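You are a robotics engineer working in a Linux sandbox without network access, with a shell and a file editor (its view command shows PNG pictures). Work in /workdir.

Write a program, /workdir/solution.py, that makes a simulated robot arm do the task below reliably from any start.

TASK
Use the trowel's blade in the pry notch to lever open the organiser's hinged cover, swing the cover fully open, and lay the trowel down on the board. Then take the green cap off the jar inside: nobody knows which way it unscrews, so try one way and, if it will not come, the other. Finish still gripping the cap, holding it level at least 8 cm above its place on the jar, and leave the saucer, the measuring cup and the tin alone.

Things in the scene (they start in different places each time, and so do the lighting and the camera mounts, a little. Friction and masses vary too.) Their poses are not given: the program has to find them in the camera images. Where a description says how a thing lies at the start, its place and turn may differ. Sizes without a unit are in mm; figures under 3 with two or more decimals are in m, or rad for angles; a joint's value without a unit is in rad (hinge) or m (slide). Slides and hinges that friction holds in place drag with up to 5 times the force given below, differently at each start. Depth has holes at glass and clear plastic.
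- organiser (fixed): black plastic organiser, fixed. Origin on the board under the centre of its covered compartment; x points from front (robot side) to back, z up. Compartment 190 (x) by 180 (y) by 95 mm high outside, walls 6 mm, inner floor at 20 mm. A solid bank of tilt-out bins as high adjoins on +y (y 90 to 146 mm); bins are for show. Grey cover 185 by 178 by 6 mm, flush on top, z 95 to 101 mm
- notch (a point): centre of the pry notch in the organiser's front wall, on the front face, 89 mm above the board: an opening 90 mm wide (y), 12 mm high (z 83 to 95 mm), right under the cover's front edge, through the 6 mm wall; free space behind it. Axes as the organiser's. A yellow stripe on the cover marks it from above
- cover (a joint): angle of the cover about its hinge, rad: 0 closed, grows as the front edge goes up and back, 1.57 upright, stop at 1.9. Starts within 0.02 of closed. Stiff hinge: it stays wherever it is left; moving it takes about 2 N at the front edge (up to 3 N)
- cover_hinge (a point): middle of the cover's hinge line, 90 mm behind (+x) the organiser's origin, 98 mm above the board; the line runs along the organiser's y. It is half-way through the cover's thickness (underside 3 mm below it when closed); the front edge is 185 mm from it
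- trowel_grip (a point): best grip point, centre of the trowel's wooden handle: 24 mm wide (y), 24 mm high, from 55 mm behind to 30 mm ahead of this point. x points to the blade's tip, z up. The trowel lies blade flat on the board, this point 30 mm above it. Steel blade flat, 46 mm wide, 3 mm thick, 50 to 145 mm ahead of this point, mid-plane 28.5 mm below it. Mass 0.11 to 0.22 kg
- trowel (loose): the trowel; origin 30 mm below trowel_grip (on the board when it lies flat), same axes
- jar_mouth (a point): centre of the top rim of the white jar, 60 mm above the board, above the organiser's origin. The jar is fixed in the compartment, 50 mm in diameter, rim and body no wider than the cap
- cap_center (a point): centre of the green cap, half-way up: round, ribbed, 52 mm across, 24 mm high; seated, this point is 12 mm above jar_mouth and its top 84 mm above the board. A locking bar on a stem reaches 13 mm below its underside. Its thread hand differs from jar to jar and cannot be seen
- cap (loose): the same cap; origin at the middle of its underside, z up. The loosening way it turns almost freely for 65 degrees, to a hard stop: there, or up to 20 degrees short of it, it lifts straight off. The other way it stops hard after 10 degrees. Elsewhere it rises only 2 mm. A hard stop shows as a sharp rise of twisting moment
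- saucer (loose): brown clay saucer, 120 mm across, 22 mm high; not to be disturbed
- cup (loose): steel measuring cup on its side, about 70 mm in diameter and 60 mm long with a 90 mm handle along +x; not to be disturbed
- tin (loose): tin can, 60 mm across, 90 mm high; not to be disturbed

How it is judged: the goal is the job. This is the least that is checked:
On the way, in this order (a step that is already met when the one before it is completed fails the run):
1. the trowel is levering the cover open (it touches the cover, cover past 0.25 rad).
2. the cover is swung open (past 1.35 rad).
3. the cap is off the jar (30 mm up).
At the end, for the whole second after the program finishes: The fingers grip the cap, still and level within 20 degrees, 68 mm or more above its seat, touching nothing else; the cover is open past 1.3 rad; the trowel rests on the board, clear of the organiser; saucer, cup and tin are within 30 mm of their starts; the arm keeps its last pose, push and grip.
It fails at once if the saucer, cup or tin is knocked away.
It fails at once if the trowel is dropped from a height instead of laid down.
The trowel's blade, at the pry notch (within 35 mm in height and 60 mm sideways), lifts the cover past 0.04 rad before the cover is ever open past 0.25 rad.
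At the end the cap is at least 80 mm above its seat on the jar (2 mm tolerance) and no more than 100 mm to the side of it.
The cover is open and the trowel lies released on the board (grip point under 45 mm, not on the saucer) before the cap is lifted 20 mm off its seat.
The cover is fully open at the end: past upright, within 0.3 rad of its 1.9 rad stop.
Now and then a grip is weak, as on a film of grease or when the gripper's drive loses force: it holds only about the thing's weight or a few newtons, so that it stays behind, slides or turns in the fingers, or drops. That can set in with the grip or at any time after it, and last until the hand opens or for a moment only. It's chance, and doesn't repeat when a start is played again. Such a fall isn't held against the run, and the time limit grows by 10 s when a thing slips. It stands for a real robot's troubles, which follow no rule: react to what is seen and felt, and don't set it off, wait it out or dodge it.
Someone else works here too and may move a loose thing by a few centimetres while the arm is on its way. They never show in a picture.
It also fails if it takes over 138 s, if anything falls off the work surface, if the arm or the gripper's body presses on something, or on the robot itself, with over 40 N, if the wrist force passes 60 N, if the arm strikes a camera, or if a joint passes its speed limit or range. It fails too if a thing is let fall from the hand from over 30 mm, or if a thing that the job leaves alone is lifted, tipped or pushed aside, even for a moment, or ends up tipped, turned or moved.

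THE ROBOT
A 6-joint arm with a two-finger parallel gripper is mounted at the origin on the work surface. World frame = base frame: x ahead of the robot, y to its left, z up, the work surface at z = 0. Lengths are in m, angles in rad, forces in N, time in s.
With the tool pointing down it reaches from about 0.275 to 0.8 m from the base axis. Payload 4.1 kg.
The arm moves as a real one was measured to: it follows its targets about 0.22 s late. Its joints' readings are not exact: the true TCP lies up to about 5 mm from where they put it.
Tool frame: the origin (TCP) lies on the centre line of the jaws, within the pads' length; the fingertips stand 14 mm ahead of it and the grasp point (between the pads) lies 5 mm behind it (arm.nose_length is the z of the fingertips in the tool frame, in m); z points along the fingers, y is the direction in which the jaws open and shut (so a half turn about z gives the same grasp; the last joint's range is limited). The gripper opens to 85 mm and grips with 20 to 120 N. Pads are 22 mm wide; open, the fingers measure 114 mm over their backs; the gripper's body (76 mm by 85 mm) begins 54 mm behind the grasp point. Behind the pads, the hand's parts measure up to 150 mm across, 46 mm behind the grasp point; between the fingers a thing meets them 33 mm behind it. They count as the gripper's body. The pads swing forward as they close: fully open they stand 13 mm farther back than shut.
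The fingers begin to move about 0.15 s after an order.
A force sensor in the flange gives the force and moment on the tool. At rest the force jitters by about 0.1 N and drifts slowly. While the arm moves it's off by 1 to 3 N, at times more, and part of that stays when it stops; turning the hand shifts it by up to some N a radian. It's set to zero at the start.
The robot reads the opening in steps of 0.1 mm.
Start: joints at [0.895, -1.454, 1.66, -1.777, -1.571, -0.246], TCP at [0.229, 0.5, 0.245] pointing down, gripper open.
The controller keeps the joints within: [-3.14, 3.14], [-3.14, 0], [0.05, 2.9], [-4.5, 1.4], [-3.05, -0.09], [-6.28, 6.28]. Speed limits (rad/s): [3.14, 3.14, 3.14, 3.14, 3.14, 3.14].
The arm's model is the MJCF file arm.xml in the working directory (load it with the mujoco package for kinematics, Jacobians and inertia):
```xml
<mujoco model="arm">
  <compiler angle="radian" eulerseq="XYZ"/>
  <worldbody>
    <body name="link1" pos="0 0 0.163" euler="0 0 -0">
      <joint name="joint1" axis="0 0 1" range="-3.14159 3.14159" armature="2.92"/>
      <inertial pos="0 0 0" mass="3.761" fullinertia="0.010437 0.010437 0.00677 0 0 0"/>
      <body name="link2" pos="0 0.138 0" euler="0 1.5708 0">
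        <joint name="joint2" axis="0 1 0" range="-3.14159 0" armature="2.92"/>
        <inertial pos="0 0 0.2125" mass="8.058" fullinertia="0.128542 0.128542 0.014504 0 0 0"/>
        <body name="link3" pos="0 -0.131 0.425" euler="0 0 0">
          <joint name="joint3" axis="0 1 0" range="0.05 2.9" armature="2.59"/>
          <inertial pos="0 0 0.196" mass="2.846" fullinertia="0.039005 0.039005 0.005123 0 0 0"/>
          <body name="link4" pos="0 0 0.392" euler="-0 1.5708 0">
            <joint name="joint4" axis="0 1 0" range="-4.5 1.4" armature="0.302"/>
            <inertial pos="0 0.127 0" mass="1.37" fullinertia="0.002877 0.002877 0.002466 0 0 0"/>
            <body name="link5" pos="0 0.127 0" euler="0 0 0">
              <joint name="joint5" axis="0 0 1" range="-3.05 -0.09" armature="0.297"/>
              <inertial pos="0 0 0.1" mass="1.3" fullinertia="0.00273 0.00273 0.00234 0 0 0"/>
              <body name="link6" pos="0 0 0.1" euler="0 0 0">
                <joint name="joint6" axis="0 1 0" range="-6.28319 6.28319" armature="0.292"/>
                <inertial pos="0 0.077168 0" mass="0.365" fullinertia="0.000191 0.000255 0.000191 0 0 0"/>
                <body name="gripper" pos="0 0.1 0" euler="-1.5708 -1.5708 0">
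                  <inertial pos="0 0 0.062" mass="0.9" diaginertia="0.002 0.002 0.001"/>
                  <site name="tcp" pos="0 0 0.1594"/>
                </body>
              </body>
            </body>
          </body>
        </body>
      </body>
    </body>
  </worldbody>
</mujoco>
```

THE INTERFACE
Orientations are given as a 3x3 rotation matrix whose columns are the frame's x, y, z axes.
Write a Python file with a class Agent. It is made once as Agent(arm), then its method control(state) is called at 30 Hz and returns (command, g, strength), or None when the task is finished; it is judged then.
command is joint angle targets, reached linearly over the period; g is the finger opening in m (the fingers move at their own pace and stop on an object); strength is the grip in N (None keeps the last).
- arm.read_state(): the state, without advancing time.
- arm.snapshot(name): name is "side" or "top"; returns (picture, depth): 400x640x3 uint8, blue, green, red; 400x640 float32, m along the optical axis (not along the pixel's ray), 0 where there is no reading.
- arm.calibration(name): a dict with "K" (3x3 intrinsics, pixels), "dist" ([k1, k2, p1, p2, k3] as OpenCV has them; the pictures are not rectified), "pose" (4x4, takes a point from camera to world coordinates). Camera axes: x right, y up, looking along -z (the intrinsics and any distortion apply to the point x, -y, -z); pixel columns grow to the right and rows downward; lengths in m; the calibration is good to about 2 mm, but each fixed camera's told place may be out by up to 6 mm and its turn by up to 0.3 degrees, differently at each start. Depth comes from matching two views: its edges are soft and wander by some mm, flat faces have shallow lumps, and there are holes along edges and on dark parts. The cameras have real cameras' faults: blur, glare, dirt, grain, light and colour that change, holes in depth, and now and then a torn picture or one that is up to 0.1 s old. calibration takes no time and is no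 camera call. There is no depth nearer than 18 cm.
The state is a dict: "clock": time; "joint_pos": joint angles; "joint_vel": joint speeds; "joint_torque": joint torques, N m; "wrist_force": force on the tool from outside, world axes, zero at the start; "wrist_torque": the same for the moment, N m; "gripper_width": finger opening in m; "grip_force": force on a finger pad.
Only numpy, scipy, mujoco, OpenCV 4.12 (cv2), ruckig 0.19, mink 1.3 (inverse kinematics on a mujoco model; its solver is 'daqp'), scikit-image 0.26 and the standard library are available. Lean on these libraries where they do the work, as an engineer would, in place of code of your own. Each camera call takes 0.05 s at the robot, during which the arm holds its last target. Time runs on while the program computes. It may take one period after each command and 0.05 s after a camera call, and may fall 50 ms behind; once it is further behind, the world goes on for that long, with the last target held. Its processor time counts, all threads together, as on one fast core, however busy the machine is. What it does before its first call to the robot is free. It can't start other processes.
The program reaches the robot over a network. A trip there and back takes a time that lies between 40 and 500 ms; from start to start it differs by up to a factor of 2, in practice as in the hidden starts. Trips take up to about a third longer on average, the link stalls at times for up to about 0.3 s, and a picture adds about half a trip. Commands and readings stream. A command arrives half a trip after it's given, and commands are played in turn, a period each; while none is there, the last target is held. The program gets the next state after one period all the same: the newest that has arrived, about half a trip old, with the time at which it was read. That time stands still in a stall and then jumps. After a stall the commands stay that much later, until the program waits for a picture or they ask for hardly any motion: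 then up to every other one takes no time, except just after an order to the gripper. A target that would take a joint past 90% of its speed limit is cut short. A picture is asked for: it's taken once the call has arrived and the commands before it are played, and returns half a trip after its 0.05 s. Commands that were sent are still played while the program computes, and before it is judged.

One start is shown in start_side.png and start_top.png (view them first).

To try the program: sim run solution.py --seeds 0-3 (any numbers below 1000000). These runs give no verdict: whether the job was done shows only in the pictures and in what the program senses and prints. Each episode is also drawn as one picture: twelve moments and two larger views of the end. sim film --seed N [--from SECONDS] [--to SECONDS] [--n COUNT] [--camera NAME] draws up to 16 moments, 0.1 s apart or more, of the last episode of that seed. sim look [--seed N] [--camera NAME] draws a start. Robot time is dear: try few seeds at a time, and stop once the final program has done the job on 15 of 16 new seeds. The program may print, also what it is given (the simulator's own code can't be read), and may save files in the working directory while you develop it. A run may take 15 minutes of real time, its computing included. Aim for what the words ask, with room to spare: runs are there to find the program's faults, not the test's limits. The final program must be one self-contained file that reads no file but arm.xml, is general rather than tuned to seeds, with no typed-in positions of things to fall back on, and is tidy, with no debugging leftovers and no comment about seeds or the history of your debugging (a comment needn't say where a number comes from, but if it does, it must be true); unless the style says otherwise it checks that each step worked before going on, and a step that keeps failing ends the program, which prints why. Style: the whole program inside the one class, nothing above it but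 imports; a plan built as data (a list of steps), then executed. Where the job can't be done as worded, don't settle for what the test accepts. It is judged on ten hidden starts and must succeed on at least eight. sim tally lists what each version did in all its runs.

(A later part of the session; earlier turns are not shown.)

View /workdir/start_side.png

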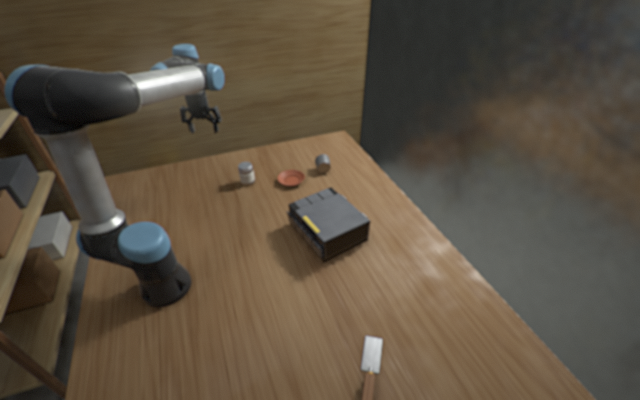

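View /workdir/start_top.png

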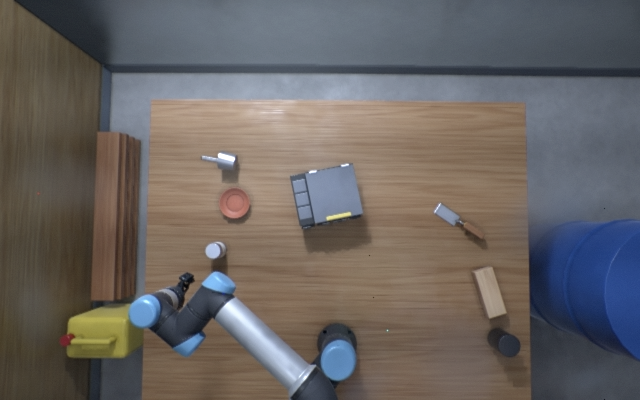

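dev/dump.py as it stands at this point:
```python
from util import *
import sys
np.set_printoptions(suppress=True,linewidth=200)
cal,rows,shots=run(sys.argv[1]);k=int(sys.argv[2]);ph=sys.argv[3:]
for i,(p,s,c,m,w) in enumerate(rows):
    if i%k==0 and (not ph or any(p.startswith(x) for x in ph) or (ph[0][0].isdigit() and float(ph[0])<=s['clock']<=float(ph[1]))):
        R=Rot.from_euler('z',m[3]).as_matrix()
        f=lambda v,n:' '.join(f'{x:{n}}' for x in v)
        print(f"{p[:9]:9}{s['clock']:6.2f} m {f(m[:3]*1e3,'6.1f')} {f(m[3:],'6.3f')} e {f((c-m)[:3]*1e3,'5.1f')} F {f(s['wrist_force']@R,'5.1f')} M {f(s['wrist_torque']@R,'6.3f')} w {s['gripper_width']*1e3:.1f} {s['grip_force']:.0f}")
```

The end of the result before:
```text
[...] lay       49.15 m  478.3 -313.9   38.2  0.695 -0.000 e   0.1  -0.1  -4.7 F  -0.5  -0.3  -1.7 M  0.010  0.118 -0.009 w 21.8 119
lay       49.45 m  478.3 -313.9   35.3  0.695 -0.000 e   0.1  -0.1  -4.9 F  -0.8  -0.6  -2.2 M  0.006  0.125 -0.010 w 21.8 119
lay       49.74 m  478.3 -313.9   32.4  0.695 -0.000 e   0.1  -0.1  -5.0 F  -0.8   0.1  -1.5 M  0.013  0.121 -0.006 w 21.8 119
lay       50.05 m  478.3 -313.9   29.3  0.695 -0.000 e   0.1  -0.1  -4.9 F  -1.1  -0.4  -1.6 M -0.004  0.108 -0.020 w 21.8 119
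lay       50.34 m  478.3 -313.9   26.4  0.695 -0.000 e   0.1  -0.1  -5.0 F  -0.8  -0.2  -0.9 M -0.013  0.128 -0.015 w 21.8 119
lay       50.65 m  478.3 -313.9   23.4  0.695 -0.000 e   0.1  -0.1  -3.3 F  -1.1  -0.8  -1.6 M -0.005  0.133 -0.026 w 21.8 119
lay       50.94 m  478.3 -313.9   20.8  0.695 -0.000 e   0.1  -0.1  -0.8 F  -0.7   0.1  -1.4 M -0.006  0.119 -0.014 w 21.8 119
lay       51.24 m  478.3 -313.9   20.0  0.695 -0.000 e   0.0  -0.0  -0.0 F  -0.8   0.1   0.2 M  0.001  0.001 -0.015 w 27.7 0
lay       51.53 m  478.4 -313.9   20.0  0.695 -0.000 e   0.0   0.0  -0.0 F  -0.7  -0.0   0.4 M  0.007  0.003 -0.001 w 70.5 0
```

```bash
cd /workdir; for i in 1 2; do python dev/dump.py $i 4 cap tw | cut -c1-15,37-45,69-; done
```

View /workdir/pics/film_15_2.png

```text
capclose  66.34.4  0.223-0.4 F  -4.5   0.3   1.0 M -0.004 -0.005 -0.007 w 85.0 0
capclose  66.47.1  0.223-0.1 F  -4.5   0.2   0.7 M  0.004  0.013 -0.023 w 85.0 0
capclose  66.61.0  0.223-0.0 F  -4.6   0.4   0.7 M  0.003  0.040 -0.018 w 85.0 0
capclose  66.74.0  0.223-0.0 F  -4.5   0.4   0.8 M -0.006  0.024 -0.008 w 85.0 0
capclose  66.88.0  0.223-0.0 F  -4.6   0.4   0.5 M  0.007  0.024 -0.022 w 74.8 0
capclose  67.00.0  0.223-0.0 F  -4.9   0.2   0.6 M  0.010  0.026 -0.011 w 72.8 0
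capclose  67.12.0  0.223 0.0 F  -4.7   0.4   0.5 M  0.001  0.012 -0.024 w 71.2 0
capclose  67.26.0  0.223-0.0 F  -4.6   0.3   0.6 M -0.008  0.013 -0.024 w 69.6 0
capclose  67.41.0  0.223 0.0 F  -4.7   0.3   0.5 M  0.006  0.013 -0.022 w 68.0 0
capclose  67.53.0  0.223-0.0 F  -4.8   0.5   0.4 M -0.001  0.020 -0.011 w 66.3 0
capclose  67.66.0  0.223 0.0 F  -4.5   0.3   0.5 M -0.002  0.022 -0.015 w 64.8 0
capclose  67.81.0  0.223-0.0 F  -4.7   0.6   0.3 M  0.001  0.015 -0.015 w 63.1 0
capclose  67.94.0  0.223 0.0 F  -4.5   0.1   0.6 M -0.002  0.013 -0.026 w 61.5 0
capclose  68.07.0  0.223 0.0 F  -4.6   0.4   0.3 M  0.008  0.034 -0.010 w 60.0 0
capclose  68.21.0  0.223-0.0 F  -4.9   0.3   0.7 M  0.000  0.016 -0.011 w 58.3 0
capclose  68.34.0  0.223 0.0 F  -4.6   0.6   0.5 M -0.003  0.020 -0.025 w 56.7 0
capclose  68.47.0  0.223-0.0 F  -4.5   0.2   0.5 M -0.001  0.020 -0.030 w 55.0 0
capclose  68.61.0  0.223-0.0 F  -4.4   0.4   0.4 M -0.008  0.020 -0.025 w 53.5 0
capclose  68.73.1  0.223-0.1 F  -5.9  -0.4   3.0 M -0.202  0.237 -0.021 w 52.0 3
capclose  68.88.3  0.223-0.3 F  -5.7  -0.4   3.8 M -0.194  0.187 -0.025 w 51.1 20
capclose  69.01.3  0.223-0.3 F  -5.7  -0.3   3.6 M -0.170  0.172 -0.028 w 51.1 20
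capclose  69.14.3  0.223-0.3 F  -5.6  -0.4   3.8 M -0.197  0.183 -0.025 w 51.1 20
capclose  69.27.3  0.223-0.3 F  -5.5  -0.2   3.7 M -0.168  0.183 -0.020 w 51.1 20
capclose  69.40.3  0.223-0.3 F  -5.8  -0.4   3.7 M -0.176  0.181 -0.024 w 51.1 20
capclose  69.53.3  0.223-0.3 F  -5.9  -0.4   3.8 M -0.192  0.179 -0.033 w 51.1 20
capclose  69.67.3  0.223-0.3 F  -5.7  -0.1   3.7 M -0.184  0.182 -0.036 w 51.1 20
capclose  69.81.3  0.223-0.3 F  -5.6  -0.4   3.5 M -0.193  0.181 -0.044 w 51.1 20
twist     69.93.3  0.223-0.3 F  -5.6  -0.2   3.7 M -0.177  0.201 -0.010 w 51.1 20
twist     70.06.3  0.223-0.3 F  -5.5  -0.5   3.6 M -0.183  0.180 -0.031 w 51.1 20
twist     70.21.3  0.223-0.3 F  -5.6  -0.3   3.8 M -0.188  0.187 -0.022 w 51.1 20
twist     70.33.3  0.224-0.3 F  -5.7  -0.4   3.5 M -0.196  0.164 -0.032 w 51.1 20
twist     70.46.3  0.228-0.3 F  -5.1  -0.5   3.5 M -0.243  0.092 -0.033 w 51.1 20
twist     70.61.3  0.242-0.3 F  -4.3  -1.1   2.9 M -0.396  0.021 -0.039 w 51.1 20
twist     70.74.3  0.266-0.3 F  -3.4  -2.1   2.1 M -0.695 -0.149 -0.056 w 51.1 20
twist     70.88.3  0.295-0.3 F  -2.9  -3.7   1.3 M -1.097 -0.240 -0.062 w 51.1 21
twist     71.01.3  0.326-0.3 F  -2.6  -5.1   1.6 M -1.582 -0.291 -0.077 w 51.1 21
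twist     71.14.3  0.358-0.3 F  -2.8  -7.7   1.0 M -2.126 -0.326 -0.102 w 51.1 21
twist     71.28.4  0.391-0.4 F  -2.6  -9.2   0.6 M -2.783 -0.326 -0.137 w 51.1 21
twist     71.40.4  0.422-0.4 F  -1.8 -11.6  -0.3 M -3.522 -0.382 -0.210 w 51.1 21
twist     71.54.4  0.457-0.4 F  -1.4 -13.6  -0.8 M -4.097 -0.357 -0.421 w 51.1 21
twist     71.67.5  0.488-0.5 F  -5.6 -13.9   3.6 M -3.979  0.870 -0.659 w 51.1 21
twist     71.81.5  0.521-0.5 F -11.2 -14.0   6.5 M -4.090  2.226 -0.855 w 51.1 20
twist     71.94.6  0.546-0.6 F -15.4 -14.8   8.5 M -4.195  3.475 -0.884 w 51.1 19
twist     72.07.6  0.560-0.6 F -16.3 -15.0   8.1 M -4.319  3.523 -0.881 w 51.0 20
twist     72.21.6  0.567-0.6 F -15.6 -14.7   8.7 M -4.288  3.360 -0.974 w 51.0 19
twist     72.34.6  0.569-0.6 F -16.1 -14.7   8.8 M -4.302  3.486 -0.967 w 51.0 19
twist     72.47.6  0.570-0.6 F -16.2 -14.5   8.8 M -4.314  3.489 -0.966 w 51.0 19
twist     72.61.6  0.570-0.6 F -15.8 -14.7   8.8 M -4.303  3.464 -1.010 w 51.0 19
twistback 72.73.6  0.570-0.6 F -15.8 -15.0   9.0 M -4.309  3.467 -0.994 w 51.0 19
twistback 72.88.6  0.570-0.6 F -16.1 -14.8   8.8 M -4.298  3.483 -1.005 w 51.0 19
twistback 72.99.6  0.570-0.6 F -15.9 -14.8   9.0 M -4.310  3.479 -0.998 w 51.0 19
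twistback 73.14.6  0.570-0.6 F -16.0 -14.7   8.9 M -4.313  3.481 -0.995 w 51.0 19
twistback 73.28.6  0.569-0.6 F -16.0 -14.6   8.9 M -4.279  3.496 -0.955 w 51.0 19
twistback 73.40.6  0.563-0.6 F -15.8 -14.2   9.1 M -4.205  3.497 -0.787 w 51.0 20
twistback 73.54.6  0.546-0.6 F -11.8 -14.4   6.1 M -4.304  2.418 -0.558 w 51.0 20
twistback 73.67.6  0.520-0.6 F  -7.8 -14.4   4.1 M -4.274  1.349 -0.226 w 51.0 20
twistback 73.80.6  0.491-0.6 F  -7.0 -12.4   4.3 M -3.614  1.094 -0.174 w 51.0 20
twistback 73.94.5  0.457-0.5 F  -7.1  -9.7   4.4 M -2.902  0.954 -0.128 w 51.0 20
twistback 74.08.5  0.434-0.5 F  -7.2  -8.1   4.8 M -2.531  0.874 -0.100 w 51.0 20
twistback 74.21.5  0.409-0.5 F  -6.4  -7.2   5.2 M -2.090  0.809 -0.067 w 51.0 20
twistback 74.34.4  0.379-0.4 F  -6.4  -4.7   4.3 M -1.617  0.661 -0.056 w 51.0 20
twistback 74.47.4  0.347-0.4 F  -6.0  -3.7   4.7 M -1.175  0.539 -0.040 w 51.0 20
twistback 74.61.4  0.314-0.4 F  -5.7  -2.6   4.9 M -0.751  0.413 -0.029 w 51.0 20
twistback 74.74.4  0.281-0.4 F  -5.3  -1.2   4.8 M -0.382  0.300 -0.011 w 51.0 20
twistback 74.88.4  0.248-0.4 F  -4.7  -0.2   4.5 M -0.082  0.189  0.000 w 51.0 20
twistback 75.01.3  0.215-0.3 F  -5.1   0.3   4.7 M  0.154  0.107  0.013 w 51.0 20
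twistback 75.13.3  0.184-0.3 F  -4.6   0.6   4.0 M  0.205  0.096 -0.003 w 51.0 20
twistback 75.28.3  0.148-0.3 F  -4.9   0.8   4.4 M  0.228  0.077 -0.011 w 51.0 20
twistback 75.41.3  0.115-0.3 F  -5.3   0.6   4.3 M  0.216  0.069 -0.013 w 51.0 20
twistback 75.53.3  0.084-0.3 F  -5.5   0.1   4.5 M  0.200  0.074 -0.009 w 51.0 20
twistback 75.67.3  0.050-0.3 F  -5.4   0.4   4.0 M  0.204  0.066 -0.005 w 51.0 20
twistback 75.81.3  0.015-0.3 F  -5.8   0.5   3.9 M  0.222  0.070  0.006 w 51.0 20
twistback 75.94.3 -0.018-0.3 F  -5.3  -0.5   4.1 M  0.183  0.069 -0.020 w 51.0 20
twistback 76.08.3 -0.052-0.3 F  -6.2  -0.3   3.6 M  0.196  0.064 -0.016 w 51.0 20
twistback 76.21.3 -0.083-0.3 F  -6.2  -0.1   3.5 M  0.212  0.075 -0.019 w 51.0 20
twistback 76.34.3 -0.106-0.3 F  -6.0  -0.4   4.2 M  0.198  0.051 -0.015 w 51.0 20
twistback 76.47.3 -0.119-0.3 F  -6.2  -0.4   4.2 M  0.183  0.051 -0.024 w 51.0 20
twistback 76.59.3 -0.124-0.3 F  -5.7  -0.2   4.0 M  0.184  0.064 -0.006 w 51.0 20
twistback 76.74.3 -0.126-0.3 F  -5.6  -0.4   3.9 M  0.188  0.073 -0.024 w 51.0 20
twistback 76.88.3 -0.127-0.3 F  -5.7  -0.6   4.0 M  0.186  0.056 -0.023 w 51.0 20
twistback 77.01.3 -0.127-0.3 F  -5.9  -0.4   4.2 M  0.187  0.066 -0.014 w 51.0 20
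capclose  58.75.2 -0.211-0.2 F  -1.9  -1.5   0.7 M  0.010 -0.006 -0.042 w 85.0 0
capclose  58.88.1 -0.211-0.1 F  -2.1  -1.2   0.4 M  0.013 -0.015 -0.037 w 85.0 0
capclose  59.02.0 -0.211-0.0 F  -2.0  -1.2   0.4 M -0.004 -0.015 -0.036 w 85.0 0
capclose  59.13.0 -0.211-0.0 F  -2.1  -1.2   0.4 M  0.014 -0.008 -0.020 w 80.5 0
capclose  59.28.0 -0.211 0.0 F  -2.0  -1.2   0.3 M  0.006 -0.032 -0.029 w 73.0 0
capclose  59.41.0 -0.211 0.0 F  -1.9  -1.4   0.3 M  0.008 -0.023 -0.033 w 71.5 0
capclose  59.55.0 -0.211-0.0 F  -1.8  -1.3   0.1 M  0.001 -0.028 -0.029 w 69.9 0
capclose  59.67.0 -0.211 0.0 F  -2.0  -1.3   0.3 M  0.008 -0.008 -0.021 w 68.4 0
capclose  59.82.0 -0.211 0.0 F  -1.8  -1.3   0.3 M  0.007 -0.015 -0.036 w 66.7 0
capclose  59.95.0 -0.211 0.0 F  -1.9  -1.3   0.3 M -0.003 -0.010 -0.025 w 65.1 0
capclose  60.08.0 -0.211 0.0 F  -1.8  -1.4   0.3 M  0.013 -0.017 -0.021 w 63.4 0
capclose  60.21.0 -0.211 0.0 F  -1.8  -1.2   0.7 M  0.009 -0.012 -0.028 w 61.9 0
capclose  60.35.0 -0.211-0.0 F  -2.0  -1.3   0.4 M  0.016 -0.011 -0.027 w 60.3 0
capclose  60.48.0 -0.211-0.0 F  -1.9  -1.4   0.4 M  0.010 -0.011 -0.039 w 58.8 0
capclose  60.61.0 -0.211 0.0 F  -2.0  -1.2   0.4 M  0.002  0.001 -0.029 w 57.1 0
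capclose  60.75.0 -0.211-0.0 F  -1.8  -1.6   0.5 M -0.040 -0.004 -0.026 w 55.5 0
capclose  60.87.0 -0.211-0.0 F  -2.1  -2.6   1.6 M -0.320  0.005 -0.034 w 54.0 1
capclose  61.02.3 -0.212-0.3 F  -3.1  -6.5   3.9 M -1.359  0.226 -0.083 w 52.3 2
capclose  61.14.5 -0.212-0.5 F  -4.5  -6.7   6.7 M -1.419  0.619 -0.062 w 51.3 20
capclose  61.28.5 -0.212-0.5 F  -4.4  -6.7   6.4 M -1.457  0.564 -0.073 w 51.3 20
capclose  61.42.5 -0.212-0.5 F  -4.5  -6.7   6.5 M -1.439  0.552 -0.066 w 51.3 20
capclose  61.55.5 -0.212-0.5 F  -4.6  -6.7   6.7 M -1.438  0.566 -0.069 w 51.3 20
capclose  61.68.5 -0.212-0.5 F  -4.5  -6.7   6.5 M -1.428  0.575 -0.077 w 51.3 20
capclose  61.82.5 -0.212-0.5 F  -4.5  -6.8   6.5 M -1.436  0.563 -0.078 w 51.3 20
capclose  61.95.5 -0.212-0.5 F  -4.6  -6.8   6.6 M -1.443  0.568 -0.075 w 51.3 20
capclose  62.08.5 -0.212-0.5 F  -4.3  -6.8   6.2 M -1.441  0.577 -0.069 w 51.3 20
twist     62.22.5 -0.212-0.5 F  -4.5  -7.0   6.5 M -1.447  0.567 -0.071 w 51.3 20
twist     62.35.5 -0.212-0.5 F  -4.3  -6.8   6.3 M -1.448  0.569 -0.069 w 51.3 20
twist     62.48.5 -0.212-0.5 F  -4.5  -6.7   6.5 M -1.440  0.562 -0.075 w 51.3 20
twist     62.62.5 -0.212-0.5 F  -4.6  -6.7   6.4 M -1.447  0.579 -0.070 w 51.3 20
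twist     62.75.5 -0.209-0.5 F  -3.8  -6.9   5.9 M -1.455  0.399 -0.084 w 51.3 20
twist     62.88.5 -0.199-0.5 F  -2.8  -6.7   5.6 M -1.547  0.310 -0.080 w 51.3 20
twist     63.02.5 -0.176-0.5 F  -2.6  -7.4   5.4 M -1.809  0.153 -0.098 w 51.3 20
twist     63.13.5 -0.151-0.5 F  -1.7  -8.7   5.1 M -2.099 -0.037 -0.097 w 51.1 20
twist     63.28.5 -0.116-0.5 F  -1.3 -10.3   3.5 M -2.582 -0.294 -0.134 w 51.1 20
twist     63.41.5 -0.085-0.5 F   0.2 -12.7   2.8 M -3.126 -0.503 -0.187 w 51.1 20
twist     63.55.6 -0.051-0.6 F   0.6 -12.4   2.7 M -3.091 -0.491 -0.734 w 51.1 21
twist     63.68.5 -0.018-0.5 F  -5.2 -12.5   6.6 M -3.043  1.123 -0.887 w 51.1 21
twist     63.82.5  0.015-0.5 F -12.7 -12.4   9.6 M -3.115  2.900 -1.065 w 51.1 22
twist     63.94.5  0.047-0.5 F -13.3 -12.9   7.7 M -3.276  3.057 -0.998 w 51.1 21
twist     64.08.4  0.081-0.4 F -13.8 -13.2   8.8 M -3.394  2.963 -0.994 w 51.1 20
twist     64.22.4  0.108-0.4 F -15.0 -13.2   8.3 M -3.436  3.293 -0.948 w 51.1 20
twist     64.35.4  0.125-0.4 F -12.0 -13.4   6.0 M -3.463  2.590 -0.954 w 51.0 20
twist     64.48.4  0.132-0.4 F -12.0 -13.6   7.5 M -3.457  2.797 -0.997 w 51.0 20
twist     64.60.4  0.135-0.4 F -12.9 -13.8   7.8 M -3.445  2.966 -0.994 w 51.0 20
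twist     64.75.4  0.136-0.4 F -13.0 -13.6   7.8 M -3.468  2.940 -1.006 w 51.0 20
twist     64.88.4  0.136-0.4 F -12.8 -13.7   7.8 M -3.447  2.938 -1.022 w 51.0 19
twist     65.02.4  0.136-0.4 F -14.0 -13.4   8.3 M -3.423  3.244 -0.917 w 51.0 19
twistback 65.15.4  0.136-0.4 F -13.5 -13.5   8.2 M -3.443  3.141 -0.940 w 51.0 19
twistback 65.28.4  0.136-0.4 F -13.3 -13.4   8.2 M -3.427  3.129 -0.920 w 51.0 19
twistback 65.42.4  0.136-0.4 F -13.3 -13.5   8.3 M -3.449  3.155 -0.944 w 51.0 19
twistback 65.55.4  0.136-0.4 F -13.6 -13.5   8.1 M -3.443  3.149 -0.927 w 51.0 19
twistback 65.68.4  0.131-0.4 F -13.4 -13.4   8.2 M -3.438  3.100 -0.828 w 51.0 20
twistback 65.82.5  0.118-0.5 F -11.6 -13.3   6.5 M -3.488  2.517 -0.607 w 51.0 20
twistback 65.94.5  0.096-0.5 F  -7.0 -13.4   4.5 M -3.597  1.497 -0.326 w 51.0 20
twistback 66.08.5  0.067-0.5 F  -5.5 -12.7   4.1 M -3.269  1.068 -0.132 w 51.0 20
twistback 66.22.4  0.033-0.4 F  -5.3 -10.4   4.1 M -2.730  0.937 -0.108 w 51.0 20
twistback 66.35.4  0.000-0.4 F  -5.4  -9.2   5.0 M -2.303  0.890 -0.068 w 51.0 20
twistback 66.48.4 -0.033-0.4 F  -5.1  -8.5   4.1 M -1.951  0.725 -0.064 w 51.0 20
twistback 66.62.4 -0.066-0.4 F  -4.0  -6.6   3.9 M -1.645  0.628 -0.045 w 51.0 20
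twistback 66.75.3 -0.099-0.3 F  -4.2  -6.0   3.9 M -1.332  0.533 -0.052 w 51.0 20
twistback 66.88.3 -0.132-0.3 F  -3.8  -5.4   3.5 M -1.055  0.434 -0.042 w 51.0 20
twistback 67.01.3 -0.164-0.3 F  -3.3  -4.1   4.0 M -0.829  0.342 -0.039 w 51.0 20
twistback 67.15.3 -0.199-0.3 F  -3.0  -3.6   3.8 M -0.589  0.247 -0.040 w 51.0 20
twistback 67.28.3 -0.232-0.3 F  -2.0  -2.8   3.2 M -0.409  0.127 -0.019 w 51.0 20
twistback 67.42.3 -0.265-0.3 F  -2.3  -2.8   3.1 M -0.250  0.018 -0.009 w 51.0 20
twistback 67.54.3 -0.297-0.3 F  -2.0  -2.4   2.9 M -0.110 -0.055 -0.011 w 51.0 20
twistback 67.67.3 -0.330-0.3 F  -1.4  -1.8   2.3 M -0.001 -0.115  0.005 w 51.0 20
twistback 67.82.3 -0.365-0.3 F  -1.6  -1.7   2.8 M  0.033 -0.144 -0.016 w 51.0 20
twistback 67.95.3 -0.399-0.3 F  -1.1  -1.8   2.5 M  0.048 -0.143 -0.000 w 51.0 20
twistback 68.08.3 -0.430-0.3 F  -2.0  -1.8   3.2 M  0.035 -0.143 -0.003 w 51.0 20
twistback 68.22.3 -0.465-0.3 F  -1.1  -1.7   2.9 M  0.030 -0.162 -0.017 w 51.0 20
twistback 68.35.3 -0.498-0.3 F  -1.1  -2.0   3.0 M  0.021 -0.181 -0.008 w 51.0 20
twistback 68.48.3 -0.527-0.3 F  -1.1  -2.3   2.6 M  0.042 -0.158 -0.001 w 51.0 20
twistback 68.62.3 -0.547-0.3 F  -1.3  -1.9   3.2 M  0.031 -0.171 -0.001 w 51.0 20
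twistback 68.75.3 -0.556-0.3 F  -1.5  -1.9   3.1 M  0.031 -0.181 -0.017 w 51.0 20
twistback 68.88.3 -0.560-0.3 F  -1.3  -1.9   3.0 M  0.037 -0.170 -0.012 w 51.0 20
twistback 69.02.3 -0.561-0.3 F  -1.1  -2.1   3.1 M  0.026 -0.183  0.004 w 51.0 20
twistback 69.14.3 -0.561-0.3 F  -0.8  -2.2   3.2 M  0.040 -0.185 -0.004 w 51.0 20
twistback 69.28.3 -0.561-0.3 F  -1.2  -2.0   3.1 M  0.024 -0.187  0.001 w 51.0 20
```

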